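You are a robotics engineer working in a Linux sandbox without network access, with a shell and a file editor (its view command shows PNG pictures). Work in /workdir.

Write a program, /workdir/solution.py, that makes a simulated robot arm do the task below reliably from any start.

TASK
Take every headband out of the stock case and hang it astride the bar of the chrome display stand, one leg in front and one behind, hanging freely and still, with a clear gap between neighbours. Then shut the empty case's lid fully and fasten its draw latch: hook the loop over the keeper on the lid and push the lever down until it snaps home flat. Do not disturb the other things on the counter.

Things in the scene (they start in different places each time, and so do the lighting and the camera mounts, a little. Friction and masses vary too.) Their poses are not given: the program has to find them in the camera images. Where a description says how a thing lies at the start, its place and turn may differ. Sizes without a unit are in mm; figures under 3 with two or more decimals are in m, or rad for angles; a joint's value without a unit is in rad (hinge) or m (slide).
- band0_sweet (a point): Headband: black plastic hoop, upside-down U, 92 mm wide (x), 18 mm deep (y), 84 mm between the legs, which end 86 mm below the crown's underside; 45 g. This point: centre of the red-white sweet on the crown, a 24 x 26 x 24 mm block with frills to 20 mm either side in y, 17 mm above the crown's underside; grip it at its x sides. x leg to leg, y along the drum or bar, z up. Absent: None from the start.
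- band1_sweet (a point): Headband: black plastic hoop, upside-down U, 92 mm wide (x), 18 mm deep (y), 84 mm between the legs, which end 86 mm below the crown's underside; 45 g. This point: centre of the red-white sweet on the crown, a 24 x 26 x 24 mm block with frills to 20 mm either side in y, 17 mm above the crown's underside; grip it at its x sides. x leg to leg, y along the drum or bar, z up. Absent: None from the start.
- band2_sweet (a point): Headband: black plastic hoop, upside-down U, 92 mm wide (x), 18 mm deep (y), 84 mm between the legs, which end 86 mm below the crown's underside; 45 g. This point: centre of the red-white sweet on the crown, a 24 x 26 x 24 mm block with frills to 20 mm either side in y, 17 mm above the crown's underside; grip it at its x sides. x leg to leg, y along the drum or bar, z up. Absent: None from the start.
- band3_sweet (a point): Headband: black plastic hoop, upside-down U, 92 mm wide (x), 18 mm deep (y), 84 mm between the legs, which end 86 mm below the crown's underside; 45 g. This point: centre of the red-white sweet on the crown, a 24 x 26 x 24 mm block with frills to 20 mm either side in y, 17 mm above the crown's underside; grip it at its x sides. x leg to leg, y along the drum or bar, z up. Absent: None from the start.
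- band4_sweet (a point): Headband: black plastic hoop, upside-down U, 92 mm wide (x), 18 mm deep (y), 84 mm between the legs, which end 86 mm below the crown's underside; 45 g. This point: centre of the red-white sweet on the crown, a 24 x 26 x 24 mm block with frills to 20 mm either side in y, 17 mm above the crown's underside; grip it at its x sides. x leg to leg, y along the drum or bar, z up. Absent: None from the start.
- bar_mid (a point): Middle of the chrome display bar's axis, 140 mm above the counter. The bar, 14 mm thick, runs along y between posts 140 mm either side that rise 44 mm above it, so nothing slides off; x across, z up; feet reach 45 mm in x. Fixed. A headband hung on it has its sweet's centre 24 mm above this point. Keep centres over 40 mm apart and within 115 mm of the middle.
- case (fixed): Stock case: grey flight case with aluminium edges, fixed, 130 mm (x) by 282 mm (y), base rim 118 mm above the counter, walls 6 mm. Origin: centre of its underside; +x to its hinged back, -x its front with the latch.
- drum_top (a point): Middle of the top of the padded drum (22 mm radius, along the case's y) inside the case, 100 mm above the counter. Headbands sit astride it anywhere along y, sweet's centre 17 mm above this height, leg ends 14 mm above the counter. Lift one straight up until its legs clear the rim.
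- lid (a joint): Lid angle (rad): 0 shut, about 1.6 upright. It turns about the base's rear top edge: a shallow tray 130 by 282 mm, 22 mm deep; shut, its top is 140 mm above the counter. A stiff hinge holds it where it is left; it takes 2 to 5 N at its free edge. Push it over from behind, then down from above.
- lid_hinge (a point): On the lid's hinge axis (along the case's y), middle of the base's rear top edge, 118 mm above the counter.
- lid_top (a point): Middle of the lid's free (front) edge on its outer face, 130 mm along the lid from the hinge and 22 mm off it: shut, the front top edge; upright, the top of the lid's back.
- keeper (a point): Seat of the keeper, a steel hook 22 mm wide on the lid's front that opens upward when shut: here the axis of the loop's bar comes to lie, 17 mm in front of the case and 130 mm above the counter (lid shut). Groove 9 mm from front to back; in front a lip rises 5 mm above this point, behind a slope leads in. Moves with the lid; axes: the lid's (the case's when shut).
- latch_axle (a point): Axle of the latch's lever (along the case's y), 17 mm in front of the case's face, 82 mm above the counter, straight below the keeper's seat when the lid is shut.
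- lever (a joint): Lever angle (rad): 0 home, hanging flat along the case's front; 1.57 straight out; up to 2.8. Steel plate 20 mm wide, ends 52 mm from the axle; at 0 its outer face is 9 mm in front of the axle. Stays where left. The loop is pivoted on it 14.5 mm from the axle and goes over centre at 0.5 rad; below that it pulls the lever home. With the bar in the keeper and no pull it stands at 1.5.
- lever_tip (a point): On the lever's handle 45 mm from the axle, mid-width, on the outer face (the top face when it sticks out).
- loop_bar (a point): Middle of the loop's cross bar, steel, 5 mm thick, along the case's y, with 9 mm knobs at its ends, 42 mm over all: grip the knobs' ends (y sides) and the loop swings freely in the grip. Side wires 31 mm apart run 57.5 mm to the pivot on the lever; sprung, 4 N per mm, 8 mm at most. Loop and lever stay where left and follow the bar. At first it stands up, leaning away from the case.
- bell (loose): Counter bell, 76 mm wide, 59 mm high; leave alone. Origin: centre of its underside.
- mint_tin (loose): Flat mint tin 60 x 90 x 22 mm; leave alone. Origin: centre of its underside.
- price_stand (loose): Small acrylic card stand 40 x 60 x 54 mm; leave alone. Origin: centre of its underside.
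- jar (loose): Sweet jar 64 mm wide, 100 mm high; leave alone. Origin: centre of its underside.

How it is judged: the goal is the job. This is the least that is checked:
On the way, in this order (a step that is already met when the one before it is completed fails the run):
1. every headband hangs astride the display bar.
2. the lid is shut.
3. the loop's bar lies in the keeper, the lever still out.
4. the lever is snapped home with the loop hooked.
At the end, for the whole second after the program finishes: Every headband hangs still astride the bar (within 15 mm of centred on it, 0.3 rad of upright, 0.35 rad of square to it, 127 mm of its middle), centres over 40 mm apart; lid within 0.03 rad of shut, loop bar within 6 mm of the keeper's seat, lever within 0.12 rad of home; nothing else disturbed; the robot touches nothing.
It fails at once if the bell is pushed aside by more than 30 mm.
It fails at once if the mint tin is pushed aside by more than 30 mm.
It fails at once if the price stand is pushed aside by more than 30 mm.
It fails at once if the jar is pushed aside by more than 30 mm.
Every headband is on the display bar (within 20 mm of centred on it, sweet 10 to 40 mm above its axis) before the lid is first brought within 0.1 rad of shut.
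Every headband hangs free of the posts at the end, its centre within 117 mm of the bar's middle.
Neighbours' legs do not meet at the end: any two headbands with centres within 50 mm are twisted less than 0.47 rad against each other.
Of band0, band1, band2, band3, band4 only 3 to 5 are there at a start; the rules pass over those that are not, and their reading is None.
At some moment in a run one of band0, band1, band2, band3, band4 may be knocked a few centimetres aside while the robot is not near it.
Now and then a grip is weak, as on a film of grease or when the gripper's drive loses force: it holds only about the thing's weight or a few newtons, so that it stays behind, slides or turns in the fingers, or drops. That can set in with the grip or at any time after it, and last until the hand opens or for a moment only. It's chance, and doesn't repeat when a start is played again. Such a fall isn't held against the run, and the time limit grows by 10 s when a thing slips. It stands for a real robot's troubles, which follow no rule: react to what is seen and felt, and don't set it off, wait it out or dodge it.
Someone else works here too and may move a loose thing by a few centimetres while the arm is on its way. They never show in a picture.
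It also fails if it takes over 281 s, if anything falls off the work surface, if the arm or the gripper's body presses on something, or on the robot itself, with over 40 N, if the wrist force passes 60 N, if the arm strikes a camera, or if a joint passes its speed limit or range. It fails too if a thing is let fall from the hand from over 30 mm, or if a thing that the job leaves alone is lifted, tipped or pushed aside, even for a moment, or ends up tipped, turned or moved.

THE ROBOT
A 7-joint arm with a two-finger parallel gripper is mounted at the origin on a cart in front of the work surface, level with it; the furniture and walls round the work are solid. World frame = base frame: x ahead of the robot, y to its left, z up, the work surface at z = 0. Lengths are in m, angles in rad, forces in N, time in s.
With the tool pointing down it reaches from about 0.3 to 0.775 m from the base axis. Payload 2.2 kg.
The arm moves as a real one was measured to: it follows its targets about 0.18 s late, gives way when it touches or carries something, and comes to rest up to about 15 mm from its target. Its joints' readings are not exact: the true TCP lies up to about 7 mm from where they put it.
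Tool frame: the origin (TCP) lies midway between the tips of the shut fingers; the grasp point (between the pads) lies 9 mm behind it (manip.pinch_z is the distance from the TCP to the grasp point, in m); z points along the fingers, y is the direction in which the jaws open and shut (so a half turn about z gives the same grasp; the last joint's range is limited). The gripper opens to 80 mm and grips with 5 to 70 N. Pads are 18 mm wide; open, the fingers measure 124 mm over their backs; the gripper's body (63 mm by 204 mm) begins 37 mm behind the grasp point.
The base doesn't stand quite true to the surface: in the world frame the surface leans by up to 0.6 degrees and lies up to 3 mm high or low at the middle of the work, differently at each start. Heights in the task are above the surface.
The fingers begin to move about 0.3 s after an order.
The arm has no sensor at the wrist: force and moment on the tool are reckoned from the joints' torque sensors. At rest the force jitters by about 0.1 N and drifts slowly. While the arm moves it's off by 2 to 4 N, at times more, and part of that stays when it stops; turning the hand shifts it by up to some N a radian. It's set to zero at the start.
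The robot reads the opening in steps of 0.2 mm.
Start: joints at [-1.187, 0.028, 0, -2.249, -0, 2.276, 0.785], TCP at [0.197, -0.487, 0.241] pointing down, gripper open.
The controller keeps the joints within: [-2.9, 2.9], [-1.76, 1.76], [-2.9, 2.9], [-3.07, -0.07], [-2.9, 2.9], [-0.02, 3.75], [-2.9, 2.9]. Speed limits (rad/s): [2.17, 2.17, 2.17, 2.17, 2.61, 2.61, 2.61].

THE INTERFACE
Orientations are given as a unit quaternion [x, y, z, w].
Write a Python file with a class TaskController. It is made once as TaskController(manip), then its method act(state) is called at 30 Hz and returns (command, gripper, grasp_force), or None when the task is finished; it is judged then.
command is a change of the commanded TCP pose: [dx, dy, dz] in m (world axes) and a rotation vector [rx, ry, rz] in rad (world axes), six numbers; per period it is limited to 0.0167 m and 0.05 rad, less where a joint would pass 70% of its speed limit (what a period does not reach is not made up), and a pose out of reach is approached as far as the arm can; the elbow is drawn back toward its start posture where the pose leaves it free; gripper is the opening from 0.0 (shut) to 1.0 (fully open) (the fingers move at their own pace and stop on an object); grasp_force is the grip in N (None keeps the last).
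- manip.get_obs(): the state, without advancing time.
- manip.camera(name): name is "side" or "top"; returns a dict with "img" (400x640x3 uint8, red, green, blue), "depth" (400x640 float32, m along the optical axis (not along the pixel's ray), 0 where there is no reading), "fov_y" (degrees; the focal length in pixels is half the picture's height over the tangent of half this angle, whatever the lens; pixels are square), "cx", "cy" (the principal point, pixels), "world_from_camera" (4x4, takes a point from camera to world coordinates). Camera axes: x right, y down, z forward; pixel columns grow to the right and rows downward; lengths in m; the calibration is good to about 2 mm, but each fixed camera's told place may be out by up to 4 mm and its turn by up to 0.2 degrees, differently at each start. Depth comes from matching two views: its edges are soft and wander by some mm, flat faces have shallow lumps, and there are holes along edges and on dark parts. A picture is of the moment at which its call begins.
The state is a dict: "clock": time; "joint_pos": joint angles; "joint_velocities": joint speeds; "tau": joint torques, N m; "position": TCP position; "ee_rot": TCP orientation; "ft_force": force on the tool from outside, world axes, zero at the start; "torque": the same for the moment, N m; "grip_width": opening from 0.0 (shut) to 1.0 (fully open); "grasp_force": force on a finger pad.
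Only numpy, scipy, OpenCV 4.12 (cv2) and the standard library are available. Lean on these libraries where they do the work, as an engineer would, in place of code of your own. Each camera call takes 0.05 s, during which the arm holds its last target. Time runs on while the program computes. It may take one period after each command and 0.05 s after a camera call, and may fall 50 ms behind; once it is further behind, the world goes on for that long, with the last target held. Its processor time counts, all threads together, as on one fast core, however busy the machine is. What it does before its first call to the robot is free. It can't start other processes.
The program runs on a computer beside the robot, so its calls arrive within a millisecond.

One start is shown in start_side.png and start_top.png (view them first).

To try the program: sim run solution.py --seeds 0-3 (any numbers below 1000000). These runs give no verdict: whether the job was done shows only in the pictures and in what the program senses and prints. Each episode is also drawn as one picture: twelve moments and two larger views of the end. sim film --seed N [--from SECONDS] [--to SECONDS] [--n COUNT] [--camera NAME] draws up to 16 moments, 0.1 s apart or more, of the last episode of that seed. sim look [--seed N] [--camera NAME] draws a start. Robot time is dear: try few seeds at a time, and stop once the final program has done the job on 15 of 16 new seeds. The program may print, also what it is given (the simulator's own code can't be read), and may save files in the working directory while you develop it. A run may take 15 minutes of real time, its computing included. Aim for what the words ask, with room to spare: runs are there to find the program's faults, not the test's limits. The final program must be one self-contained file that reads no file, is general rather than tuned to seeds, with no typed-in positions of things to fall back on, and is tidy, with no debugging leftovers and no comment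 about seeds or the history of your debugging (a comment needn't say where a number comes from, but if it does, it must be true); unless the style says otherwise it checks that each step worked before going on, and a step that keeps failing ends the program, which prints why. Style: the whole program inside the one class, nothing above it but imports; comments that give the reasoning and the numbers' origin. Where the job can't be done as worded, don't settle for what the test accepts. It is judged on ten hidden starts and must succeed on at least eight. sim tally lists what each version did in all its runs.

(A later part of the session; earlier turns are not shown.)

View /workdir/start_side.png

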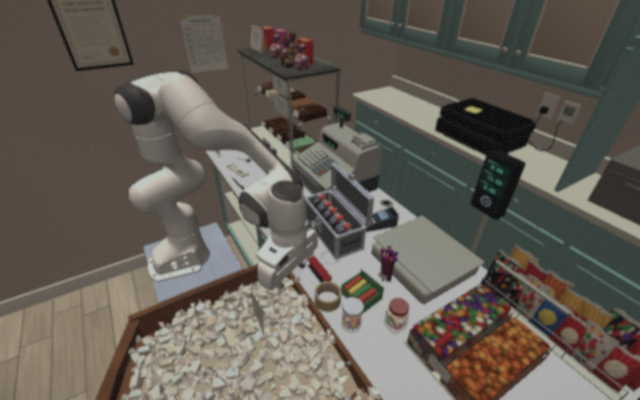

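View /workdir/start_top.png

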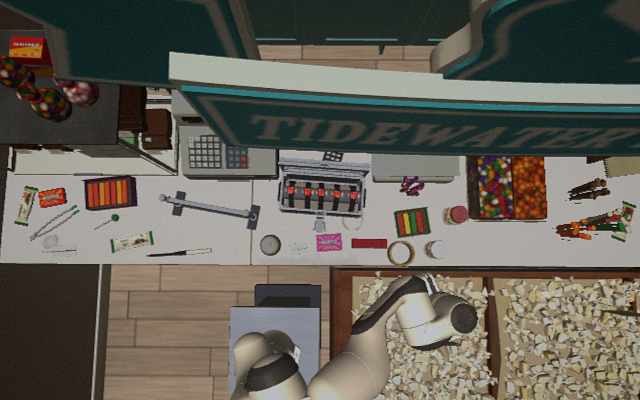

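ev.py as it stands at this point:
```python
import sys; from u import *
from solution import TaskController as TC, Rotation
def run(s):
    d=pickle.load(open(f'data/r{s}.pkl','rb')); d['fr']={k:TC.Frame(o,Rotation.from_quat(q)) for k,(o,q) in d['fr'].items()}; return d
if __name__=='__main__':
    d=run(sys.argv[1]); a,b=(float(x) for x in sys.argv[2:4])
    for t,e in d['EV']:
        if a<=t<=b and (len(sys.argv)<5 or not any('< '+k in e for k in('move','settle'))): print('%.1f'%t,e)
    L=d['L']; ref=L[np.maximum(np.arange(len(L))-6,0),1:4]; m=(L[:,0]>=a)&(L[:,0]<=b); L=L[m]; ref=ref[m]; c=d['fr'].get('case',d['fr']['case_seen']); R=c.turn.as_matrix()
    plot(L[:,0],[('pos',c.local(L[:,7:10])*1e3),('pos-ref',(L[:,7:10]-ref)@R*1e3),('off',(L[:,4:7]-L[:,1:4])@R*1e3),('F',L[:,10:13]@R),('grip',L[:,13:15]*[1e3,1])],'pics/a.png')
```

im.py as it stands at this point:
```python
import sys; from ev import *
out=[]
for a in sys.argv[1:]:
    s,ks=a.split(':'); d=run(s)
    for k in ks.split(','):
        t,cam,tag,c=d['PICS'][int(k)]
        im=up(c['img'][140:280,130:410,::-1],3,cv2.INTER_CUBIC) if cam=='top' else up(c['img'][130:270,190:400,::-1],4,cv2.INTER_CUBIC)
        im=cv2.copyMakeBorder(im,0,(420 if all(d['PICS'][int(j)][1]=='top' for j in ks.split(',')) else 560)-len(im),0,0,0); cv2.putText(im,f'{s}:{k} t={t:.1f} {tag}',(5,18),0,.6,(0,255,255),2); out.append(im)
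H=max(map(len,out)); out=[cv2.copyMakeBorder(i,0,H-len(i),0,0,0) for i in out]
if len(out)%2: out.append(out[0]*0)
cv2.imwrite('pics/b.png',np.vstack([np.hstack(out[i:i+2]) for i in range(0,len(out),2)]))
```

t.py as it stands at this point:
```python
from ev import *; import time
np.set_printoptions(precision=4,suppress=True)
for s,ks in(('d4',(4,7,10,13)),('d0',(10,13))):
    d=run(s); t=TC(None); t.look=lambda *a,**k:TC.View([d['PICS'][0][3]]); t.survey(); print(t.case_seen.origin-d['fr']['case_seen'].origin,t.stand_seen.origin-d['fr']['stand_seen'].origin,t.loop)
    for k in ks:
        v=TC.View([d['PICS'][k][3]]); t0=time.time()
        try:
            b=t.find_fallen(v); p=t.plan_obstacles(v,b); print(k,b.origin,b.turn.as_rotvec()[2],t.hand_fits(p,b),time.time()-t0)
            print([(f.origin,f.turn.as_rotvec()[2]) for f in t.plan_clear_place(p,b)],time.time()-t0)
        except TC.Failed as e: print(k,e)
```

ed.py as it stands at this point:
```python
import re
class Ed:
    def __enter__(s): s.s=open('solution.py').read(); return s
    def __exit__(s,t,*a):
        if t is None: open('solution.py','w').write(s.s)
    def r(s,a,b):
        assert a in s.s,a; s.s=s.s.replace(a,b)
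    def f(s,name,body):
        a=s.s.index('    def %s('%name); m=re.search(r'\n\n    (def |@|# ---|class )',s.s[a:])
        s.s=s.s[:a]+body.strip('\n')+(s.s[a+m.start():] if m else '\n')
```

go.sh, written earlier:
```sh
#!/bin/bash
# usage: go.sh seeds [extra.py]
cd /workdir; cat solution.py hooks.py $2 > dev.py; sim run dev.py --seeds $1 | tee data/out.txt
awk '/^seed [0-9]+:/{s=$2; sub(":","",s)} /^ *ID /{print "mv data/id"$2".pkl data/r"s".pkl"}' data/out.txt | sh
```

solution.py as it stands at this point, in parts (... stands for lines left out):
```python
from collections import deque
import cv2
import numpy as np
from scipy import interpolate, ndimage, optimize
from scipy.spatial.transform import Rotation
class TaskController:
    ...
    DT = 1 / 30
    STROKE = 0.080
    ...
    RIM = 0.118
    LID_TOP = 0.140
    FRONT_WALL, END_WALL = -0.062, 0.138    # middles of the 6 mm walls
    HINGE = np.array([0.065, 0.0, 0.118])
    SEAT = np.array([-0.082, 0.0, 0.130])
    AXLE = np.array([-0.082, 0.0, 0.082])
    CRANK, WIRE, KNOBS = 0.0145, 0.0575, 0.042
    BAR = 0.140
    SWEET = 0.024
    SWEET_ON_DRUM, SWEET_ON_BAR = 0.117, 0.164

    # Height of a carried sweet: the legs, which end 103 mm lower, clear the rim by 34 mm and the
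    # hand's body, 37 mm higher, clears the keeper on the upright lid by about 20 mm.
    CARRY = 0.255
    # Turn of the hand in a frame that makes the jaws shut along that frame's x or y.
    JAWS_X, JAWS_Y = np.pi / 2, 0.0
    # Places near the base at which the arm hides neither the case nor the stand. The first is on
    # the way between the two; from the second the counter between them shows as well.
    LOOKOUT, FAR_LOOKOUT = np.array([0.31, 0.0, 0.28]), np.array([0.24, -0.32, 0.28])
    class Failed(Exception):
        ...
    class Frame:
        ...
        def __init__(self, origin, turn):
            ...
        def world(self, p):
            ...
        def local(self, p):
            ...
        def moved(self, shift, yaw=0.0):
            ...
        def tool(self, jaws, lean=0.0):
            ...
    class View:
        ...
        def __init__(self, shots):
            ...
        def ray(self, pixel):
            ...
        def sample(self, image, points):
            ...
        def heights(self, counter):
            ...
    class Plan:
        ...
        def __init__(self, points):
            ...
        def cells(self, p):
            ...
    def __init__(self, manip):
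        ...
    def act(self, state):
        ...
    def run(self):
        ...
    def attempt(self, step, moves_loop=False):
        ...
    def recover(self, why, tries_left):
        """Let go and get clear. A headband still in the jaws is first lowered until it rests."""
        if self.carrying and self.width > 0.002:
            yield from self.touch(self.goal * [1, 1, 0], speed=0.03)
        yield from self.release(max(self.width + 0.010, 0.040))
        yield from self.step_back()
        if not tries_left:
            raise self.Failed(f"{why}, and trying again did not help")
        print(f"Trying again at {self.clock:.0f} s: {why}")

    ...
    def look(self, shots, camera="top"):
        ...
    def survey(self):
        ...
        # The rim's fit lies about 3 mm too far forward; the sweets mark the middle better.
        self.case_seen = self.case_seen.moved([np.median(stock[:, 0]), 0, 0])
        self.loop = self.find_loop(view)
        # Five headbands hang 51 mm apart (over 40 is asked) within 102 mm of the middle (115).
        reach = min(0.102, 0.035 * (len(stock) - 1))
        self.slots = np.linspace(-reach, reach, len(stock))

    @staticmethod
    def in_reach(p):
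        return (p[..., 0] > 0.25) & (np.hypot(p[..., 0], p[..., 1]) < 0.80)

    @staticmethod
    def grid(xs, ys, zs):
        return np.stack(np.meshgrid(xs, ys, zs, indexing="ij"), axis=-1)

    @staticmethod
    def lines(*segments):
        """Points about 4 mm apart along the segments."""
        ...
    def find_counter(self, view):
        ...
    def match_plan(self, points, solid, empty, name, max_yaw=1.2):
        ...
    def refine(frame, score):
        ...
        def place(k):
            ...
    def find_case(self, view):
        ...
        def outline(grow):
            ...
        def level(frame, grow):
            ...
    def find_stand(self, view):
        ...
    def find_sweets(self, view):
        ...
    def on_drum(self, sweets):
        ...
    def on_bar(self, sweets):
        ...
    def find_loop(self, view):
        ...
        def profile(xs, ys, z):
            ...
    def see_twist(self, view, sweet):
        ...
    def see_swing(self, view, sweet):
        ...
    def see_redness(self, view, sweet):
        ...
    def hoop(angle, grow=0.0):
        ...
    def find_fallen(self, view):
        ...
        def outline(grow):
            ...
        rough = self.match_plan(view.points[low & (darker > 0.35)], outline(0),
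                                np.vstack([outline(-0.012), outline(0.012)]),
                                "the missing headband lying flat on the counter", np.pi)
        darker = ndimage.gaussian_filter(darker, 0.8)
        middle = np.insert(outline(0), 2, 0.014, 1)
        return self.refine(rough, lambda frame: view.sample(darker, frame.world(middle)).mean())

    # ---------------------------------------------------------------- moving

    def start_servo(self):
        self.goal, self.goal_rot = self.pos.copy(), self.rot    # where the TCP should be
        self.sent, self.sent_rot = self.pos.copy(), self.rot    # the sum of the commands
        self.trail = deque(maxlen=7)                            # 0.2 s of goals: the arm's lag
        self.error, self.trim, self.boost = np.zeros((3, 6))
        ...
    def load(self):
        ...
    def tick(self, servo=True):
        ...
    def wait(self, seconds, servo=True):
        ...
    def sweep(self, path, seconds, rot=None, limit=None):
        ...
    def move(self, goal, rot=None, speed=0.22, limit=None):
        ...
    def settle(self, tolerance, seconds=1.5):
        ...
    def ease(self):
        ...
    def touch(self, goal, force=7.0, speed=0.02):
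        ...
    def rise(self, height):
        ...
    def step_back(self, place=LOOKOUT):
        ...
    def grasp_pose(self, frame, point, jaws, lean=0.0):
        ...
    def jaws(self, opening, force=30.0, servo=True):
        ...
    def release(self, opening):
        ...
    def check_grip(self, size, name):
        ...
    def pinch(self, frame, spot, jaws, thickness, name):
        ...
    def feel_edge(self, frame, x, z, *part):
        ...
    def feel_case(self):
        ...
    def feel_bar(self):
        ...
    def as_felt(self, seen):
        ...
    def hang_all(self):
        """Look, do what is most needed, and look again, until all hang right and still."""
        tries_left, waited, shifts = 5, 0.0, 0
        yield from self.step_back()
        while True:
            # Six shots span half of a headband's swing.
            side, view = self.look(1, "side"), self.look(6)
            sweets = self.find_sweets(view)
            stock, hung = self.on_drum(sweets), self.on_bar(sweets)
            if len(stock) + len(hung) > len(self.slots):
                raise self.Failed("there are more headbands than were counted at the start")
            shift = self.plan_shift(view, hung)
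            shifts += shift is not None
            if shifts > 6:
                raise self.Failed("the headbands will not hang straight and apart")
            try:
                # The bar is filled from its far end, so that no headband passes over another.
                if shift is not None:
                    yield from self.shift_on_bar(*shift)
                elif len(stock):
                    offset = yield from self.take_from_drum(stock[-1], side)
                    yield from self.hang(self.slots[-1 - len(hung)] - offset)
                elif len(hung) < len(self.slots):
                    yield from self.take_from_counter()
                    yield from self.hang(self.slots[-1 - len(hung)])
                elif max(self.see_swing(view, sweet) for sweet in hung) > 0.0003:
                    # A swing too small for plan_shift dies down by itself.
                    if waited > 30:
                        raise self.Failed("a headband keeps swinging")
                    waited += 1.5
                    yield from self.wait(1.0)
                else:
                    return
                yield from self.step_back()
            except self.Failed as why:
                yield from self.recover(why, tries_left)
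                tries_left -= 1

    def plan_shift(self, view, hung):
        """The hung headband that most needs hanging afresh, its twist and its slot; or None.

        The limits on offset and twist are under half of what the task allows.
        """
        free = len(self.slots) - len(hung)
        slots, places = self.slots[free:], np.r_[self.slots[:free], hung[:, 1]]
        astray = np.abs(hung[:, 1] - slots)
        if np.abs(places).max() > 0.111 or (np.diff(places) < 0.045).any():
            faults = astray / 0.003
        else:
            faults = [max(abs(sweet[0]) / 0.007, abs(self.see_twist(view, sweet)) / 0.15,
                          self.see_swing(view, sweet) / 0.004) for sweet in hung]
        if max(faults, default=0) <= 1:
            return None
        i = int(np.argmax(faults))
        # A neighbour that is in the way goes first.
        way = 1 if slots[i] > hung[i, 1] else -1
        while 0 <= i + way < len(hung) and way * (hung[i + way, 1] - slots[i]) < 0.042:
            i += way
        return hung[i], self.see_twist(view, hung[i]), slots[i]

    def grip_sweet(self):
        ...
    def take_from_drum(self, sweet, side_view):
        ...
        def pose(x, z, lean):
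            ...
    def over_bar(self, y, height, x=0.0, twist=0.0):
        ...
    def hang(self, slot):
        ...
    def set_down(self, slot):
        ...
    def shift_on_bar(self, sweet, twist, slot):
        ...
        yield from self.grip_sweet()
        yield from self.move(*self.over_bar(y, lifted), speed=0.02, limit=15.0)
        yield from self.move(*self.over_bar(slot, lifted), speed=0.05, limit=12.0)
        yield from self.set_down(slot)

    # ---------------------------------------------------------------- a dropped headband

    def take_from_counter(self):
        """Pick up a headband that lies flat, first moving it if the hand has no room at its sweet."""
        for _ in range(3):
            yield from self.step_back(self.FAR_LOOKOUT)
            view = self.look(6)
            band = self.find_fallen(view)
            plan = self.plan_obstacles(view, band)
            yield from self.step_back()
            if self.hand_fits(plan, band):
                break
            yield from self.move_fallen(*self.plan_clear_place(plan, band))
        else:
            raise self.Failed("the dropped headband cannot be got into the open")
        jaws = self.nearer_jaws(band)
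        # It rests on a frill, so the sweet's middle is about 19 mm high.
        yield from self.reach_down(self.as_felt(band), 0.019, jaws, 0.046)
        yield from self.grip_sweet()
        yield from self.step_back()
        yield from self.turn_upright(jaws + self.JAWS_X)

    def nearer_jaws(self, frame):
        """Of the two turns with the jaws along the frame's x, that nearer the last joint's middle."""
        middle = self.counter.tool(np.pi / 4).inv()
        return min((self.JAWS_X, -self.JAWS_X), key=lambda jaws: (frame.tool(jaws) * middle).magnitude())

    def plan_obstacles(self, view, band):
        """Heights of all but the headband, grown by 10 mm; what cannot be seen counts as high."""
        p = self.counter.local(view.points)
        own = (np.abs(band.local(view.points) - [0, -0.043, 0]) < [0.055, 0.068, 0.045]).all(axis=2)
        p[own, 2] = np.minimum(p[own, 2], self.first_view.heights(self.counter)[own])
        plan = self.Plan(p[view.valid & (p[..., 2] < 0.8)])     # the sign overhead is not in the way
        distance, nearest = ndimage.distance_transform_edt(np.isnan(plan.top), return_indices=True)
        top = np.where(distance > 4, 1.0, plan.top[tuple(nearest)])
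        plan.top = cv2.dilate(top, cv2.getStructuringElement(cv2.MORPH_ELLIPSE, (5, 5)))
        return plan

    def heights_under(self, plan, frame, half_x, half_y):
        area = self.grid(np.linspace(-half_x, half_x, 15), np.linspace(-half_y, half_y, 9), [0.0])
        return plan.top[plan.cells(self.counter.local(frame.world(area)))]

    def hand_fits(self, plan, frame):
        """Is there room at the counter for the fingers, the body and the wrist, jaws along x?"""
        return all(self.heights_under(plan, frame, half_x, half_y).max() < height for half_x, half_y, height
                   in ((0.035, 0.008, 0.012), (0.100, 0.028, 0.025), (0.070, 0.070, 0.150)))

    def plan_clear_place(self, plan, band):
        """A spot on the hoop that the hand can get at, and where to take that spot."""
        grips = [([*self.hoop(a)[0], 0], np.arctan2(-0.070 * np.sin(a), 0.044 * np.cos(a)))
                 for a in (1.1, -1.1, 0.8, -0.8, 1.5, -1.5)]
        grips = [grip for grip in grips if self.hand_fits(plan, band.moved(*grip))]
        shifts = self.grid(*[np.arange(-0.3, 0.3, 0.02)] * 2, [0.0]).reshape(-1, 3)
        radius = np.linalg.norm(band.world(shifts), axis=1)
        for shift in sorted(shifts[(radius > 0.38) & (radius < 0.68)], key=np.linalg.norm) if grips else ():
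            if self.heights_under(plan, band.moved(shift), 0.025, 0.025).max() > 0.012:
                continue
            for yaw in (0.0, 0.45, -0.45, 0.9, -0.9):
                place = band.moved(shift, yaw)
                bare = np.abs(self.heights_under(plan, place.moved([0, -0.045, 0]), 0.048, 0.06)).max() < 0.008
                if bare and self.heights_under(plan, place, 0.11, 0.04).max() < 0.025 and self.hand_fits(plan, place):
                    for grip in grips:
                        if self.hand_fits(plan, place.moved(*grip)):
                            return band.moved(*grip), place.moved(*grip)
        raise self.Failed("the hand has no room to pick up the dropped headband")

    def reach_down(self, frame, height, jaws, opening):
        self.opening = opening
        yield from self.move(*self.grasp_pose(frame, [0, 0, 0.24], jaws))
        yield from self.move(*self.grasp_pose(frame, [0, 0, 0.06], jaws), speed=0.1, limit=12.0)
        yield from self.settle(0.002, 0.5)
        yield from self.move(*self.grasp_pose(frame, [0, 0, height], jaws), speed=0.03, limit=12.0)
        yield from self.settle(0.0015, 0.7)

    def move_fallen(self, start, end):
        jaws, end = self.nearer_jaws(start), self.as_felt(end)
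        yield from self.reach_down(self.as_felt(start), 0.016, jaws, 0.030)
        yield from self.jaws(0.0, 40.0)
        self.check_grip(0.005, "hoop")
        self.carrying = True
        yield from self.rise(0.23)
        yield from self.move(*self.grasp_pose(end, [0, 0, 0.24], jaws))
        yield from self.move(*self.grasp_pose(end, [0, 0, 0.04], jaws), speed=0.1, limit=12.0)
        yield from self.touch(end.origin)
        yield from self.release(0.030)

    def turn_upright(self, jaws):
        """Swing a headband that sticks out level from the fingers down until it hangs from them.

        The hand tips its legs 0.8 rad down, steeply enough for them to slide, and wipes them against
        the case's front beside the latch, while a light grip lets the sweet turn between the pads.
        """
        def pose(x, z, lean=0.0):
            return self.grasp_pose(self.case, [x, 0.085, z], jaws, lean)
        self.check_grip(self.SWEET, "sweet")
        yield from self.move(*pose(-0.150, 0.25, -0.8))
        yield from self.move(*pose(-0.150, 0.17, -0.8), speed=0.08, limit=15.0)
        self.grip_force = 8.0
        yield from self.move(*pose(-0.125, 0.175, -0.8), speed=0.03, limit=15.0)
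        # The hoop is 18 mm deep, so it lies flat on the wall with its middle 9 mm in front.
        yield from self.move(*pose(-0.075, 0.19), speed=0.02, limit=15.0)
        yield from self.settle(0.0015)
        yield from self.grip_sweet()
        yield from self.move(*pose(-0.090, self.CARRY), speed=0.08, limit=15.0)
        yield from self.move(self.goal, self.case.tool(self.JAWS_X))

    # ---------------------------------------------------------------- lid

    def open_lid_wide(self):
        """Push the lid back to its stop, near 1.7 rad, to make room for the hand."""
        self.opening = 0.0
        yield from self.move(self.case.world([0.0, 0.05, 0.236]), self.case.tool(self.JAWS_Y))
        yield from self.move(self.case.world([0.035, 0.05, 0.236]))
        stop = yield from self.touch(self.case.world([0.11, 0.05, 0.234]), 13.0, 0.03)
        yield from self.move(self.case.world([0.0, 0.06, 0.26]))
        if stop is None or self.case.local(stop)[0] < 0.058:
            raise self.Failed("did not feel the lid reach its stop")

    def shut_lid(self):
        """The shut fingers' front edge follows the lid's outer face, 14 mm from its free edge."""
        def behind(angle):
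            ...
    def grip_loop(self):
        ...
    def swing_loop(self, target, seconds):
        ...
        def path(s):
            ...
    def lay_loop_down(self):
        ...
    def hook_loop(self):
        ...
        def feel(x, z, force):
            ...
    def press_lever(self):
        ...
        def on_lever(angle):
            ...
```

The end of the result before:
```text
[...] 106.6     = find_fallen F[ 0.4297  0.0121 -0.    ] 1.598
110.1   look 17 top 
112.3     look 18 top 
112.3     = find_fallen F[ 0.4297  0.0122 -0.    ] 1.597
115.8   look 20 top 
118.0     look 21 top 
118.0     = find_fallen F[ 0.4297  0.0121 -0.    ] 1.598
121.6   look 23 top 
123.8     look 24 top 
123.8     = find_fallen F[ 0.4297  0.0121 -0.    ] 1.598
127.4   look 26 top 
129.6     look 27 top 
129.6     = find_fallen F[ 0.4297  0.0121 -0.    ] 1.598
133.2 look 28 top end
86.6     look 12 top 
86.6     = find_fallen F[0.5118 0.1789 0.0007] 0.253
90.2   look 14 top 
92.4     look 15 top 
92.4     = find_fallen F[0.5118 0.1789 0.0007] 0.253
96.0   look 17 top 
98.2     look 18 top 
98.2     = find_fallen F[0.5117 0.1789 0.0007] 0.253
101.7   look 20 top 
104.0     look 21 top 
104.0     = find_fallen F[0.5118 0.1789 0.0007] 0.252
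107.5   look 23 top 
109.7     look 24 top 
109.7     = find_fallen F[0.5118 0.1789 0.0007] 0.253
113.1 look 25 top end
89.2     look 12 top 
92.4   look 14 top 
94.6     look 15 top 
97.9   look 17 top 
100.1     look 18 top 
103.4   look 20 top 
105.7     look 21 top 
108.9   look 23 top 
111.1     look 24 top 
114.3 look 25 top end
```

```bash
cd /workdir; python3 ev.py 2 54 90 q| grep -E "twist|shift|swing"; python3 im.py 2:16 4:15 7:12 8:12; for s in 2 4 7 8; do cp data/r$s.pkl data/re$s.pkl; done; cat > t.py <<'E'
from ev import *
o=[]
for s,k in(('e4',15),('e7',12)):
    d=run(s); t=TC(None); t.look=lambda *a,**k:TC.View([d['PICS'][0][3]]); t.survey()
    v=TC.View([d['PICS'][k][3]]); b=t.find_fallen(v); p=t.plan_obstacles(v,b)
    o.append(up(col(p.top[85:185,175:343][::-1,::-1],0,.06),5))
cv2.imwrite('pics/b.png',np.vstack([cv2.imread('pics/b.png'),np.hstack(o)]))
E
python3 t.py
```

View /workdir/pics/b.png

```text
57.9   = see_twist 0.018360591028205166
57.9   = see_swing 0.013625614814859749
57.9   = see_twist 0.018360591028205166
57.9   = plan_shift (array([0.0004, 0.0839, 0.1584]), np.float64(0.018360591028205166), np.float64(0.07))
57.9   > shift_on_bar [0.0004 0.0839 0.1584] 0.018360591028205166 0.07
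65.1   < shift_on_bar  @stand [ -0.9  68.4 155.7] w49.2 F[-1.1  0.3  0. ]
67.8   = see_twist -0.014787478863982463
67.8   = see_swing 0.004398121080949345
67.8   = see_twist -0.014787478863982463
67.8   = plan_shift (array([0.001 , 0.0669, 0.1618]), np.float64(-0.014787478863982463), np.float64(0.07))
67.8   > shift_on_bar [0.001  0.0669 0.1618] -0.014787478863982463 0.07
75.1   < shift_on_bar  @stand [ -0.4  69.9 156.6] w49.5 F[-3.8  1.6  1.5]
77.8   = see_twist 0.02356795588931757
77.8   = see_swing 0.0004034649567341743
77.8   = plan_shift None
```

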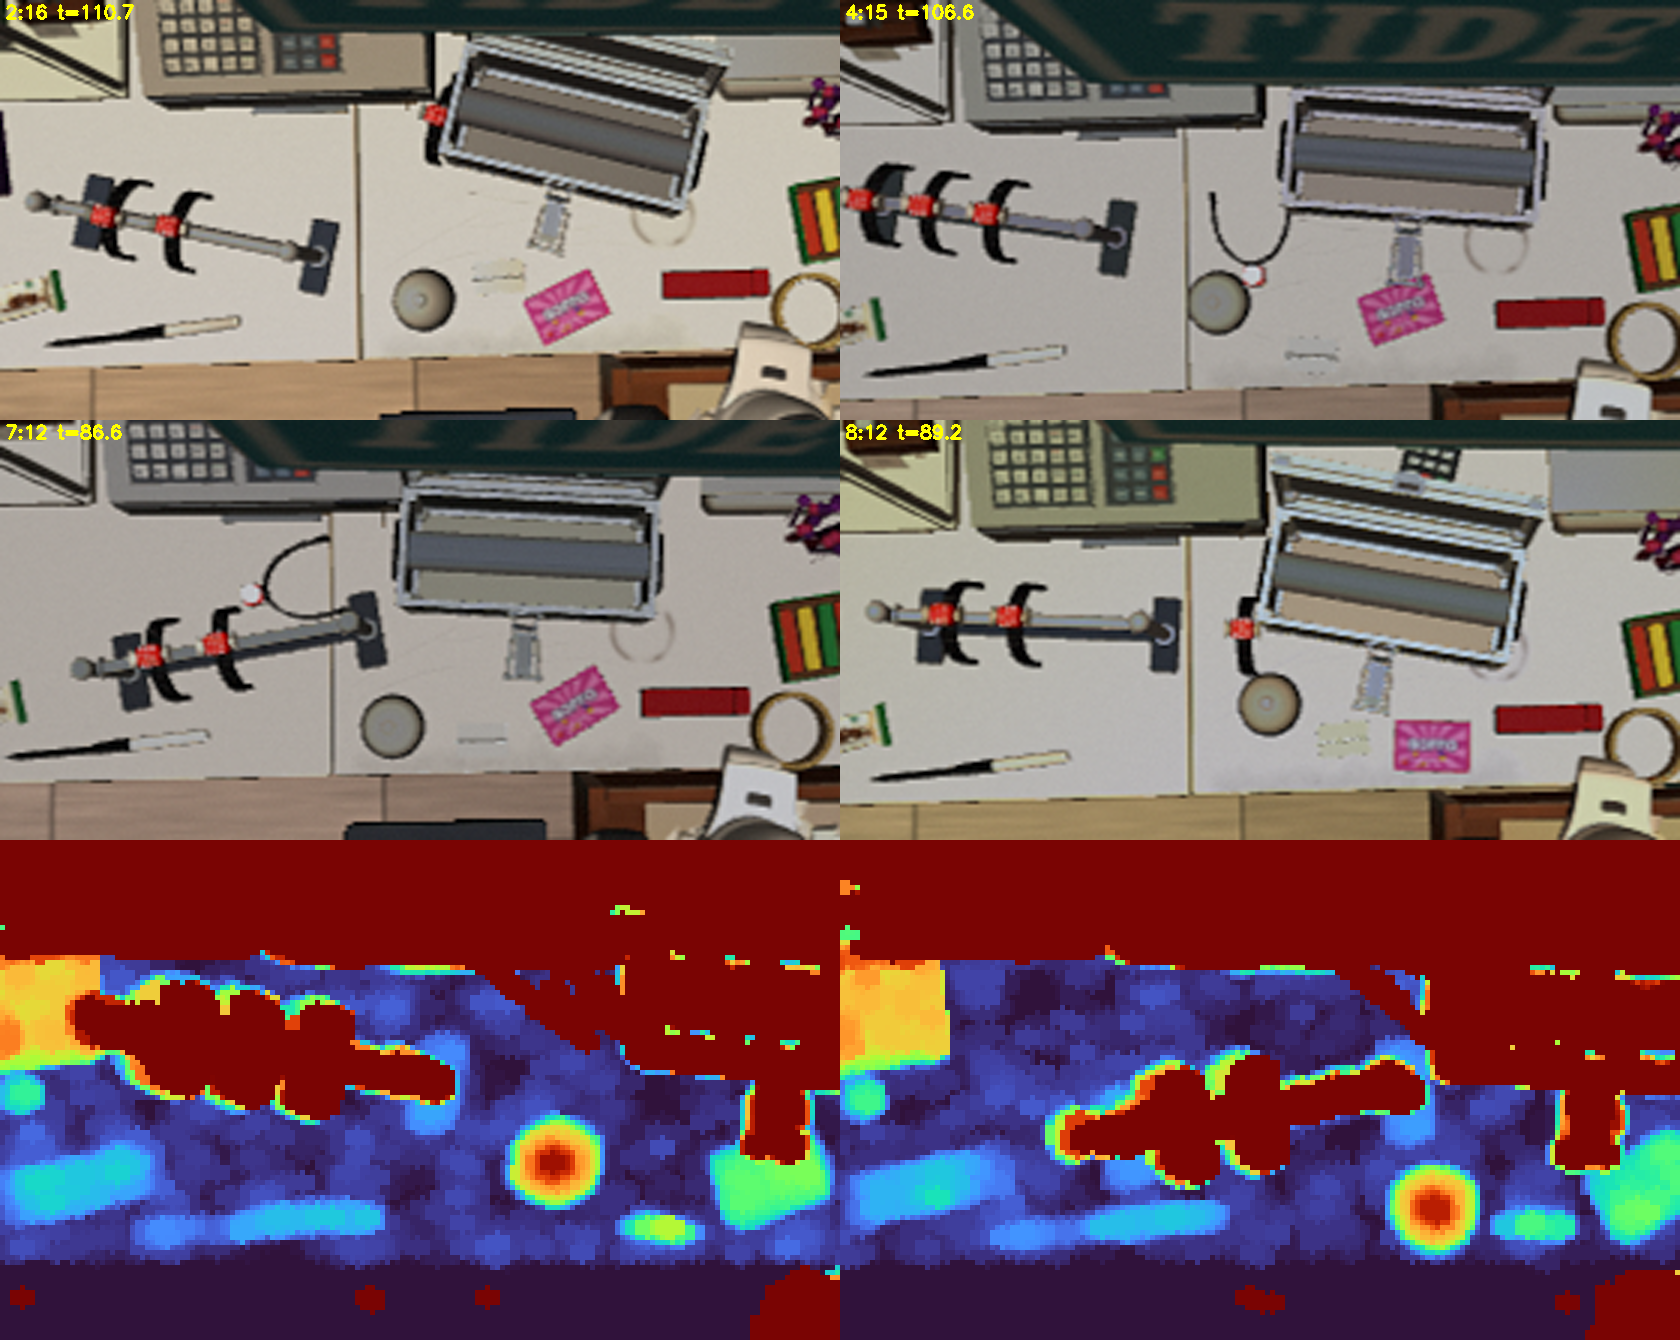

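```bash
cd /workdir; python3 - <<'E'
from ed import Ed
with Ed() as e:
    a=e.s.index("    @staticmethod\n    def hoop("); b=e.s.index("    # ---------------------------------------------------------------- moving")
    e.s=e.s[:a]+'''    def darkening(self, view):
        """By what share each pixel is darker than at the start: a dropped hoop stands out."""
        return np.clip(1 - view.rgb[..., 0] / (self.first_view.rgb[..., 0] + 1), 0, 1)

    def find_standing(self, view):
        """The frame, at its sweet, of a dropped headband that is propped up on its legs; or None."""
        known = np.vstack([self.find_sweets(self.first_view), np.zeros(3)])
        dark = view.points[view.valid & (self.darkening(view) > 0.6)]
        for sweet in self.find_sweets(view):
            p = self.counter.local(sweet)
            hoop = dark[np.linalg.norm(dark[:, :2] - sweet[:2], axis=1) < 0.06, :2]
            # Upright, the sweet's centre is 103 mm high.
            if 0.08 < p[2] < 0.12 and np.linalg.norm(known - sweet, axis=1).min() > 0.02 and len(hoop) > 20:
                x, y = np.linalg.eigh(np.cov(hoop.T))[1][:, -1]
                return self.counter.moved(p, np.arctan2(y, x))
        return None

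    def find_lying(self, view):
        """The frame, on the counter under its sweet, of a headband lying flat with its legs toward -y."""
        def outline(grow):
            # The hoop is half an ellipse with half-axes of 44 and 70 mm, and straight ends.
            angle = np.linspace(-np.pi / 2, np.pi / 2, 45)
            bow = np.c_[(0.044 + grow) * np.sin(angle), (0.070 + grow) * np.cos(angle) - 0.085]
            return np.vstack([bow, self.lines(*((end, end - [0, 0.018]) for end in bow[[0, -1]]))])
        darker = self.darkening(view)
        low = view.valid & (np.abs(view.heights(self.counter)) < 0.03)
        rough = self.match_plan(view.points[low & (darker > 0.35)], outline(0),
                                np.vstack([outline(-0.012), outline(0.012)]),
                                "the missing headband standing or lying on the counter", np.pi)
        darker = ndimage.gaussian_filter(darker, 0.8)
        middle = np.insert(outline(0), 2, 0.014, 1)
        return self.refine(rough, lambda frame: view.sample(darker, frame.world(middle)).mean())

'''.replace("np.vstack([self.find_sweets(self.first_view), np.zeros(3)])","self.find_sweets(self.first_view)")+e.s[b:]
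    a=e.s.index("    def take_from_counter("); b=e.s.index("    def turn_upright(")
    e.s=e.s[:a]+'''    def take_from_counter(self):
        """Get a dropped headband hanging in the hand, first moving it if it lies too cramped."""
        for _ in range(3):
            yield from self.step_back(self.FAR_LOOKOUT)
            view = self.look(6)
            yield from self.step_back()
            band = self.find_standing(view)
            if band is not None:
                return (yield from self.take_standing(view, band))
            band = self.find_lying(view)
            plan = self.plan_obstacles(view, band.moved([0, -0.043, 0]), [0.055, 0.068, 0.045])
            if self.hand_fits(plan, band.moved([0, 0, self.SWEET_LYING])):
                return (yield from self.take_lying(band))
            yield from self.move_lying(*self.plan_clear_place(plan, band))
        raise self.Failed("the dropped headband cannot be got into the open")

    def plan_obstacles(self, view, box, half_size):
        """Heights of all but the headband in the box, grown by 5 mm; what is hidden counts as high."""
        own = (np.abs(box.local(view.points)) < half_size).all(axis=2)
        p = self.counter.local(np.where(own[..., None], self.first_view.points, view.points))
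        # Things overhead are not in the way, and their edges smear down into false points.
        overhead = ndimage.binary_dilation(view.heights(self.counter) > 0.8, iterations=3)
        plan = self.Plan(p[(p[..., 2] < 0.8) & ~overhead])
        distance, nearest = ndimage.distance_transform_edt(np.isnan(plan.top), return_indices=True)
        plan.top = ndimage.maximum_filter(np.where(distance > 4, 1.0, plan.top[tuple(nearest)]), 3)
        return plan

    def headroom(self, plan, frame, half_x, half_y, z=0.0):
        """How high above the obstacles the points of a rectangle in the frame are."""
        area = self.grid(np.linspace(-half_x, half_x, 15), np.linspace(-half_y, half_y, 9), [z])
        p = self.counter.local(frame.world(area))
        return p[..., 2] - plan.top[plan.cells(p)]

    def hand_fits(self, plan, grip, spare=0.0):
        """Is there room for the fingers, the body and the wrist at this grasp point, jaws along x?

        The last two keep 22 mm clear, as the depth picture shows thin things too low.
        """
        parts = ((0.030, 0.008, 0.0), (0.100, 0.026, 0.037 - 0.022), (0.065, 0.065, 0.160 - 0.022))
        return all(self.headroom(plan, grip, x + spare, y + spare, z).min() > 0.005 for x, y, z in parts)

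    def plan_clear_place(self, plan, band):
        """Grips on the lying headband's upper frill, here and at the nearest place with room."""
        def at_frill(frame, yaw):
            return frame.moved([0, 0, self.SWEET_LYING + 0.020], yaw)
        yaws = [yaw for yaw in np.radians([0, 90, 20, -20, 70, -70, 45, -45])
                if self.hand_fits(plan, at_frill(band, yaw))]
        shifts = self.grid(*[np.arange(-0.3, 0.3, 0.02)] * 2, [0.0]).reshape(-1, 3)
        radius = np.linalg.norm(band.world(shifts), axis=1)
        for shift in sorted(shifts[(radius > 0.38) & (radius < 0.68)], key=np.linalg.norm) if yaws else ():
            if np.abs(self.headroom(plan, band.moved(shift), 0.022, 0.022)).max() > 0.008:
                continue
            for turn in np.radians([0, 20, -20, 40, -40, 60, -60, 80, -80, 100, -100]):
                place = band.moved(shift, turn)
                bare = np.abs(self.headroom(plan, place.moved([0, -0.06, 0]), 0.046, 0.043)).max() < 0.008
                if bare and self.hand_fits(plan, place.moved([0, 0, self.SWEET_LYING]), spare=0.006):
                    for yaw in yaws:
                        if self.hand_fits(plan, at_frill(place, yaw)):
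                            jaws = self.nearer_jaws(at_frill(band, yaw + turn / 2))
                            return at_frill(band, yaw), at_frill(place, yaw), jaws
        raise self.Failed("the hand has no room to pick up the dropped headband")

    def nearer_jaws(self, frame):
        """Of the two turns with the jaws along the frame's x, that nearer the last joint's middle."""
        middle = self.counter.tool(np.pi / 4).inv()
        return min((self.JAWS_X, -self.JAWS_X), key=lambda jaws: (frame.tool(jaws) * middle).magnitude())

    def hover(self, grip, jaws):
        """Come down to 25 mm above a grip that was seen; return the TCP's place at the grip."""
        spot, rot = self.grasp_pose(self.as_felt(grip), np.zeros(3), jaws)
        yield from self.move(np.r_[spot[:2], self.CARRY], rot)
        yield from self.move(spot + [0, 0, 0.025], speed=0.09, limit=12.0)
        yield from self.settle(0.002, 0.7)
        return spot

    def reach_down(self, grip, jaws):
        self.opening = 0.046
        spot = yield from self.hover(grip, jaws)
        yield from self.move(spot, speed=0.02, limit=12.0)
        yield from self.settle(0.0015, 0.7)

    def take_standing(self, view, band):
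        """From above, if need be with the hand tipped away from what the headband leans on."""
        plan = self.plan_obstacles(view, band, [0.06, 0.035, 0.11])
        for tip in (0.0, 0.2, -0.2, 0.4, -0.4):
            grip = self.Frame(band.origin + [0, 0, 0.004], band.turn * Rotation.from_euler("x", tip))
            if self.hand_fits(plan, grip):
                yield from self.reach_down(grip, self.nearer_jaws(band))
                yield from self.grip_sweet()
                yield from self.move(np.r_[self.goal[:2], self.CARRY], speed=0.09, limit=15.0)
                yield from self.move(self.goal, self.case.tool(self.JAWS_X))
                return
        raise self.Failed("the hand has no room to pick up the dropped headband")

    def move_lying(self, start, end, jaws):
        yield from self.reach_down(start, jaws)
        yield from self.jaws(0.0, 40.0)
        if self.width < 0.004:
            raise self.Failed("the dropped headband's frill is not in the jaws")
        self.carrying = True
        yield from self.rise(self.CARRY)
        spot = yield from self.hover(end, jaws)
        if (yield from self.touch(spot - [0, 0, 0.015])) is None:
            raise self.Failed("did not feel the counter under the headband")
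        yield from self.release(0.046)

    def take_lying(self, band):
        jaws = self.nearer_jaws(band)
        yield from self.reach_down(band.moved([0, 0, self.SWEET_LYING]), jaws)
        yield from self.grip_sweet()
        yield from self.step_back()
        yield from self.turn_upright(jaws + self.JAWS_X)

'''+e.s[b:]
    e.r("    SWEET_ON_DRUM, SWEET_ON_BAR = 0.117, 0.164\n","    SWEET_ON_DRUM, SWEET_ON_BAR = 0.117, 0.164\n    SWEET_LYING = 0.019                     # a dropped headband rests on one frill\n")
    e.r("        yield from self.release(max(self.width + 0.010, 0.040))\n","        yield from self.release(self.opening or max(self.width + 0.015, 0.040))\n")
    e.r("sweet) / 0.004)","sweet) / 0.005)"); e.r("waited > 30","waited > 45")
E
cat > t.py <<'E'
from ev import *; import time
np.set_printoptions(precision=3,suppress=True)
for s,k in(('e4',15),('e7',12),('e2',16),('e8',12),('d4',7),('d0',10),('d0',13)):
    d=run(s); t=TC(None); t.look=lambda *a,**k:TC.View([d['PICS'][0][3]]); t.survey()
    v=TC.View([d['PICS'][k][3]]); t0=time.time()
    try:
        b=t.find_standing(v)
        if b:
            p=t.plan_obstacles(v,b,[.06,.035,.11]); print(s,'standing',b.origin,t.case_seen.local(b.origin),b.turn.as_rotvec()[2],[t.hand_fits(p,TC.Frame(b.origin+[0,0,.004],b.turn*Rotation.from_euler('x',a))) for a in(0,.2,-.2,.4,-.4,.6,-.6)]); continue
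        b=t.find_lying(v); p=t.plan_obstacles(v,b.moved([0, -0.043, 0]), [0.055, 0.068, 0.045]); print(s,b.origin,b.turn.as_rotvec()[2],t.hand_fits(p,b.moved([0,0,.019])))
        r=t.plan_clear_place(p,b); print([(f.origin,f.turn.as_rotvec()[2]) for f in r[:2]],time.time()-t0)
    except TC.Failed as e: print(k,e,time.time()-t0)
E
python3 t.py
```

```text
e4 [ 0.43   0.012 -0.   ] 1.5982263849367218 False
15 the hand has no room to pick up the dropped headband 1.523972511291504
e7 [0.512 0.179 0.001] 0.25250034769647495 False
12 the hand has no room to pick up the dropped headband 1.5224554538726807
e2 standing [ 0.583 -0.016  0.105] [-0.024  0.155  0.102] 2.941972974061686 [False, False, False, False, False, False, False]
e8 standing [0.488 0.012 0.101] [-0.079  0.156  0.1  ] 3.0853337268606253 [False, True, False, True, False, True, False]
d4 [ 0.495  0.027 -0.   ] -2.9606669820026594 False
7 the hand has no room to pick up the dropped headband 1.5178325176239014
d0 standing [0.467 0.104 0.101] [-0.122  0.296  0.101] 3.0698631037183266 [False, False, False, False, False, False, False]
d0 standing [0.467 0.104 0.101] [-0.122  0.296  0.101] 3.055775793964923 [False, False, False, False, False, False, False]
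```

```bash
cd /workdir; cat > t2.py <<'E'
from ev import *; import time
np.set_printoptions(precision=3,suppress=True,linewidth=150)
parts = ((0.030, 0.008, 0.0), (0.100, 0.026, 0.015), (0.065, 0.065, 0.138))
for s,k in(('e4',15),('e7',12),('d4',7),('e2',16),('d0',10)):
    d=run(s); t=TC(None); t.look=lambda *a,**k:TC.View([d['PICS'][0][3]]); t.survey()
    v=TC.View([d['PICS'][k][3]]); b=t.find_standing(v)
    H=lambda g:[int(1e3*t.headroom(p,g,*q).min()) for q in parts]
    if b:
        p=t.plan_obstacles(v,b,[.06,.035,.11])
        for l in(0,.3,-.3): print(s,l,[(a,H(TC.Frame(b.origin+[0,0,.004],b.turn*Rotation.from_euler('xy',[a,l])))) for a in(0,.25,.5,.75,1)])
        continue
    b=t.find_lying(v); p=t.plan_obstacles(v,b.moved([0, -0.043, 0]), [0.055, 0.068, 0.045])
    print(s,[(y,H(b.moved([0,0,.039],np.radians(y)))) for y in range(-75,91,15)])
    ok=[(round(x,2),round(y,2),a,int(1e3*np.abs(t.headroom(p,t.counter.moved([x,y,0],np.radians(a)).moved([0,-.06,0]),.046,.043)).max())) for x in np.arange(.3,.62,.02) for y in np.arange(-.4,.55,.02) for a in range(0,360,20) if t.hand_fits(p,t.counter.moved([x,y,.019],np.radians(a)),.006)]
    print(len(ok),sorted(ok,key=lambda r:r[3])[:8])
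E
python3 t2.py | sed 's/np.float64//g'
```

```text
e4 [(-75, [13, 11, 62]), (-60, [13, 11, 108]), (-45, [13, 13, 119]), (-30, [6, 10, 119]), (-15, [0, 4, 119]), (0, [-1, -3, 119]), (15, [-5, -3, 72]), (30, [-5, -50, 108]), (45, [-5, -62, 119]), (60, [-3, -62, 119]), (75, [3, -62, 121]), (90, [7, 9, 119])]
578 [((0.34), (0.4), 100, 6), ((0.34), (0.42), 80, 6), ((0.38), (0.16), 160, 10), ((0.34), (0.44), 60, 11), ((0.3), (0.4), 100, 13), ((0.3), (0.42), 80, 13), ((0.32), (0.4), 100, 13), ((0.32), (0.42), 60, 13)]
e7 [(-75, [-80, -122, -1]), (-60, [-90, -122, -1]), (-45, [-100, -124, -1]), (-30, [-100, -124, -1]), (-15, [-100, -124, -1]), (0, [-88, -124, -1]), (15, [-36, -121, -1]), (30, [-36, -89, -1]), (45, [36, -89, -1]), (60, [27, -89, -1]), (75, [12, -75, -1]), (90, [-52, -87, -1])]
584 [((0.48), (0.44), 100, 4), ((0.42), (0.48), 60, 5), ((0.3), (0.42), 80, 11), ((0.3), (0.44), 80, 11), ((0.32), (0.46), 40, 11), ((0.32), (0.46), 60, 12), ((0.3), (0.42), 100, 13), ((0.3), (0.44), 60, 14)]
d4 [(-75, [33, -62, 60]), (-60, [33, -62, 60]), (-45, [33, -60, -129]), (-30, [33, -325, 60]), (-15, [33, -301, 60]), (0, [33, -325, 60]), (15, [33, -315, 60]), (30, [33, -275, 60]), (45, [33, 47, -129]), (60, [33, -45, 60]), (75, [33, -62, 60]), (90, [33, -62, 60])]
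232 [((0.38), (0.42), 40, 5), ((0.4), (0.44), 20, 5), ((0.36), (0.42), 60, 6), ((0.38), (0.4), 100, 7), ((0.38), (0.42), 60, 7), ((0.38), (0.44), 20, 7), ((0.36), (0.38), 120, 8), ((0.36), (0.42), 80, 8)]
e2 0 [(0, [-7, -878, 82]), (0.25, [-5, -46, 78]), (0.5, [-4, -54, 54]), (0.75, [-3, -61, 11]), (1, [-1, -63, -25])]
e2 0.3 [(0, [-15, -10, 122]), (0.25, [-14, -26, 118]), (0.5, [-12, -33, 76]), (0.75, [-11, -40, 40]), (1, [-9, -41, -10])]
e2 -0.3 [(0, [-14, -909, -781]), (0.25, [-12, -903, -800]), (0.5, [-11, -75, -827]), (0.75, [-2, -86, -859]), (1, [0, -88, -894])]
d0 0 [(0, [91, -64, -5]), (0.25, [89, -71, 46]), (0.5, [87, -78, 23]), (0.75, [85, -85, 10]), (1, [84, -92, -21])]
d0 0.3 [(0, [87, -60, -44]), (0.25, [85, -67, 54]), (0.5, [83, -74, 33]), (0.75, [81, -81, 15]), (1, [80, -88, -21])]
d0 -0.3 [(0, [82, -71, 56]), (0.25, [80, -78, 43]), (0.5, [78, -86, 19]), (0.75, [77, -94, 7]), (1, [77, -100, -19])]
```

```bash
cd /workdir; python3 - <<'E'
from ed import Ed
with Ed() as e:
    e.f('hand_fits','''
    def hand_fits(self, plan, grip, spare=0.0):
        """Is there room for the hand at this grasp point, jaws along x?

        Its body keeps 20 mm above things, as the depth picture shows thin ones too low.
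        """
        sections = ((0.030, 0.008, 0.0, 0.003),     # fingers: half-sizes, height, clearance
                    (0.098, 0.022, 0.037, 0.020),   # the body's rounded underside
                    (0.102, 0.031, 0.070, 0.020),   # the body
                    (0.065, 0.065, 0.160, 0.020))   # the wrist
        return all(self.headroom(plan, grip, x + spare, y + spare, z).min() > clearance
                   for x, y, z, clearance in sections)
''')
    e.r("np.arange(-0.3, 0.3, 0.02)","np.arange(-0.5, 0.5, 0.02)"); e.r("radius > 0.38","radius > 0.36")
    e.r("0.046, 0.043)).max() < 0.008","0.046, 0.043)).max() < 0.015")
    e.r('''        for tip in (0.0, 0.2, -0.2, 0.4, -0.4):
            grip = self.Frame(band.origin + [0, 0, 0.004], band.turn * Rotation.from_euler("x", tip))
            if self.hand_fits(plan, grip):
''','''        # Tips about x and y, and shifts along the 26 mm of the sweet; the smallest first.
        options = self.grid([0, 0.25, -0.25, 0.5, -0.5], [0, 0.3, -0.3], [0, 0.005, -0.005]).reshape(-1, 3)
        for *tips, shift in sorted(options, key=np.linalg.norm):
            grip = self.Frame(band.world([0, shift, 0.004]), band.turn * Rotation.from_euler("xy", tips))
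            if self.hand_fits(plan, grip):
''')
    e.r('''                yield from self.move(self.goal, self.case.tool(self.JAWS_X))
                return
''','''                return (yield from self.step_back())
''')
E
python3 t.py; ./go.sh 4,8 x.py | grep -v Trying | head -40; for s in 4 8; do python3 ev.py $s 0 300 | sed -n '/> take_from_counter/,/> shut_lid/p' | grep -E "look.*(top|upr|reach)|find_|jaws|touch|upright|shift" | head -34;  done
```

```text
e4 [ 0.43   0.012 -0.   ] 1.5982263849367218 False
[(array([0.43 , 0.012, 0.039]), np.float64(0.8128312733192201)), (array([0.387, 0.131, 0.039]), np.float64(2.2090886428433687))] 1.7575111389160156
e7 [0.512 0.179 0.001] 0.25250034769647495 False
12 the hand has no room to pick up the dropped headband 1.5589609146118164
e2 standing [ 0.583 -0.016  0.105] [-0.024  0.155  0.102] 2.941972974061686 [False, False, False, False, False, False, False]
e8 standing [0.488 0.012 0.101] [-0.079  0.156  0.1  ] 3.0853337268606253 [True, True, False, True, False, True, False]
d4 [ 0.495  0.027 -0.   ] -2.9606669820026594 False
7 the hand has no room to pick up the dropped headband 1.5392093658447266
d0 standing [0.467 0.104 0.101] [-0.122  0.296  0.101] 3.0698631037183266 [False, False, False, False, False, False, False]
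d0 standing [0.467 0.104 0.101] [-0.122  0.296  0.101] 3.055775793964923 [False, False, False, False, False, False, False]
seed 4: ran (130.73 s, 1.22 s of it while the program computed)
  peaks (forces smoothed over 0.04 s; joint_speed as a share of its limit): {'wrist_N': 17.79, 'joint_speed': 0.51}
  printed:
    ID 610714
    !! 67.2 hang the sweet is not in the jaws (they are 29 mm apart) @stand [  4.   34.3 245.2] w29.1 F[ 8.7  3.7 -0.6]
    !! 108.5 take_standing the hand has no room to pick up the dropped headband @case [-277.4  154.9  273.2] w50.0 F[8.8 3.2 0.6]
    !! 113.5 take_standing the hand has no room to pick up the dropped headband @case [-276.6  154.8  273.1] w50.0 F[ 8.9  3.5 -0.4]
    !! 118.4 take_standing the hand has no room to pick up the dropped headband @case [-276.4  154.8  273. ] w50.0 F[8.3 4.1 1.1]
    !! 123.4 take_standing the hand has no room to pick up the dropped headband @case [-276.4  154.8  273. ] w50.0 F[ 8.1  4.1 -1. ]
    !! 128.4 take_standing the hand has no room to pick up the dropped headband @case [-276.4  154.8  273. ] w50.0 F[9.9 3.9 1.4]
    !! 129.0 recover the hand has no room to pick up the dropped headband, and trying again did not help @case [-272.5  157.7  273.6] w50.0 F[ 8.7  3.4 -0.6]
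    Stopped at 129 s: the hand has no room to pick up the dropped headband, and trying again did not help
    bar [[3.0, -35.0, 162.0], [2.0, 35.0, 163.0], [0.0, 101.0, 163.0]]
seed 8: ran (148.41 s, 0.92 s of it while the program computed)
  peaks (forces smoothed over 0.04 s; joint_speed as a share of its limit): {'wrist_N': 17.23, 'joint_speed': 0.51}; upsets: ['band2 knocked at 16.6 s']
  printed:
    ID 195874
    !! 67.6 hang the sweet is not in the jaws (they are 29 mm apart) @stand [  1.8   0.2 246. ] w29.1 F[ 7.6  8.1 -2.7]
    Done at 146 s: 3 headbands hung, case latched
    bar [[2.0, -75.0, 162.0], [2.0, -1.0, 162.0], [1.0, 73.0, 161.0]]
seed 4 drawn, picture: /workdir/pics/film_29_4.png
seed 8 drawn, picture: /workdir/pics/film_29_8.png
2 run
106.3     look 15 top 
108.5     = find_standing F[ 0.5759 -0.0074  0.099 ] 2.537
108.9       < jaws  @case [-273.1  157.1  273.2] w50.0 F[6.5 4.9 1.3]
109.1   look 17 top 
109.1   = plan_shift None
111.3     look 18 top 
113.5     = find_standing F[ 0.5762 -0.0075  0.0976] 2.552
113.8       < jaws  @case [-273.3  157.6  273.3] w50.0 F[5.9 5.4 1.1]
114.0   look 20 top 
114.0   = plan_shift None
116.2     look 21 top 
118.4     = find_standing F[ 0.576  -0.0074  0.0988] 2.495
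118.8       < jaws  @case [-273.4  157.8  273.5] w50.0 F[7.3 2.3 0.6]
119.0   look 23 top 
119.0   = plan_shift None
121.2     look 24 top 
123.4     = find_standing F[ 0.5761 -0.0073  0.0979] 2.581
123.8       < jaws  @case [-273.4  157.8  273.5] w50.0 F[10.1  2.8  0. ]
124.0   look 26 top 
124.0   = plan_shift None
126.2     look 27 top 
128.4     = find_standing F[ 0.5761 -0.0076  0.0985] 2.529
128.8       < jaws  @case [-273.4  157.9  273.5] w50.0 F[ 7.5  3.4 -0. ]
129.0 look 28 top end
89.0     look 12 top 
91.2     = find_standing F[0.4912 0.0126 0.1006] 2.955
95.5       look 13 side reach_down
96.3         < jaws  @case [-75.7 161.9  94.9] w24.0 F[ 6.2 10.2 -0.9]
105.2       < touch [0.5033 0.1848 0.1573] @stand [  0.5 -69.8 155.8] w24.0 F[ 8.1 10.1  4. ]
105.9         < jaws  @stand [  0.5 -70.1 155.8] w49.5 F[ 8.9 10.1 -1.4]
108.3   look 15 top 
108.3   = plan_shift None
```

```bash
cd /workdir; cat > x2.py <<'E'
def hang_all(s):
    yield from s.step_back(); side=s.look(1,'side'); stock=s.on_drum(s.find_sweets(s.look(4)))
    yield from s.take_from_drum(stock[-1],side)
    p,yaw,tip=(([.50,.11],-.1,.3) if len(stock)==4 else ([.57,.36],1.3,.3))
    f=s.counter.moved([*p,0],yaw); R=Rotation.from_euler('x',tip)
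    yield from s.move(*s.grasp_pose(s.case,[-.05,.15,.31],s.JAWS_X))
    j=s.nearer_jaws(f)
    for z in(.31,.115): yield from s.move(*s.grasp_pose(s.Frame(f.world([0,-.03,z]),f.turn*R),np.zeros(3),j),speed=.1)
    yield from s.release(.05); yield from s.wait(.5); yield from s.step_back()
    yield from s.take_from_counter(); yield from s.hang(s.slots[-1]); yield from s.step_back()
    v=s.look(6); s.plan_shift(v,s.on_bar(s.find_sweets(v)))
    raise s.Failed('test over')
TaskController.hang_all=hang_all
TaskController.SNAP=('turn_upright','reach_down','grip_sweet')
E
./go.sh 4,5 x2.py; for s in 4 5; do python3 ev.py $s 0 300 | sed -n '/> take_from_counter/,/> shut_lid/p' | grep -E "look|find_|jaws|touch|upright|plan_|see_" | cut -c1-130;  done
```

```text
seed 4: ran (67.4 s, 1.8 s of it while the program computed)
  peaks (forces smoothed over 0.04 s; joint_speed as a share of its limit): {'wrist_N': 16.12, 'joint_speed': 0.51}
  printed:
    ID 610714
    !! 65.7 move_lying the dropped headband's frill is not in the jaws @case [-92.4 174.4  29.7] w1.0 F[8.6 5.8 0.3]
    Stopped at 66 s: the dropped headband's frill is not in the jaws
    bar []
seed 5: ran (54.33 s, 0.8 s of it while the program computed)
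  peaks (forces smoothed over 0.04 s; joint_speed as a share of its limit): {'wrist_N': 32.47, 'joint_speed': 0.51}
  printed:
    ID 993791
    Stopped at 53 s: the hand ran into something
    bar []
seed 4 drawn, picture: /workdir/pics/film_31_4.png
seed 5 drawn, picture: /workdir/pics/film_31_5.png
2 run
56.6   look 5 top 
58.8   = find_standing None
58.8   = find_lying F[ 0.4822  0.0063 -0.0003] 3.023
58.8   = plan_obstacles .
58.8   = plan_clear_place (<program.TaskController.Frame object at 0x7f246369d790>, <program.TaskController.Frame object at 0x7f24
64.8     look 6 side reach_down
65.7     < jaws  @case [-92.4 174.4  29.7] w1.0 F[8.6 5.8 0.3]
65.7   !! move_lying the dropped headband's frill is not in the jaws @case [-92.4 174.4  29.7] w1.0 F[8.6 5.8 0.3]
65.7 !! take_from_counter the dropped headband's frill is not in the jaws @case [-92.4 174.4  29.7] w1.0 F[8.6 5.8 0.3]
65.7 look 7 top end
65.7 look 8 side end
```

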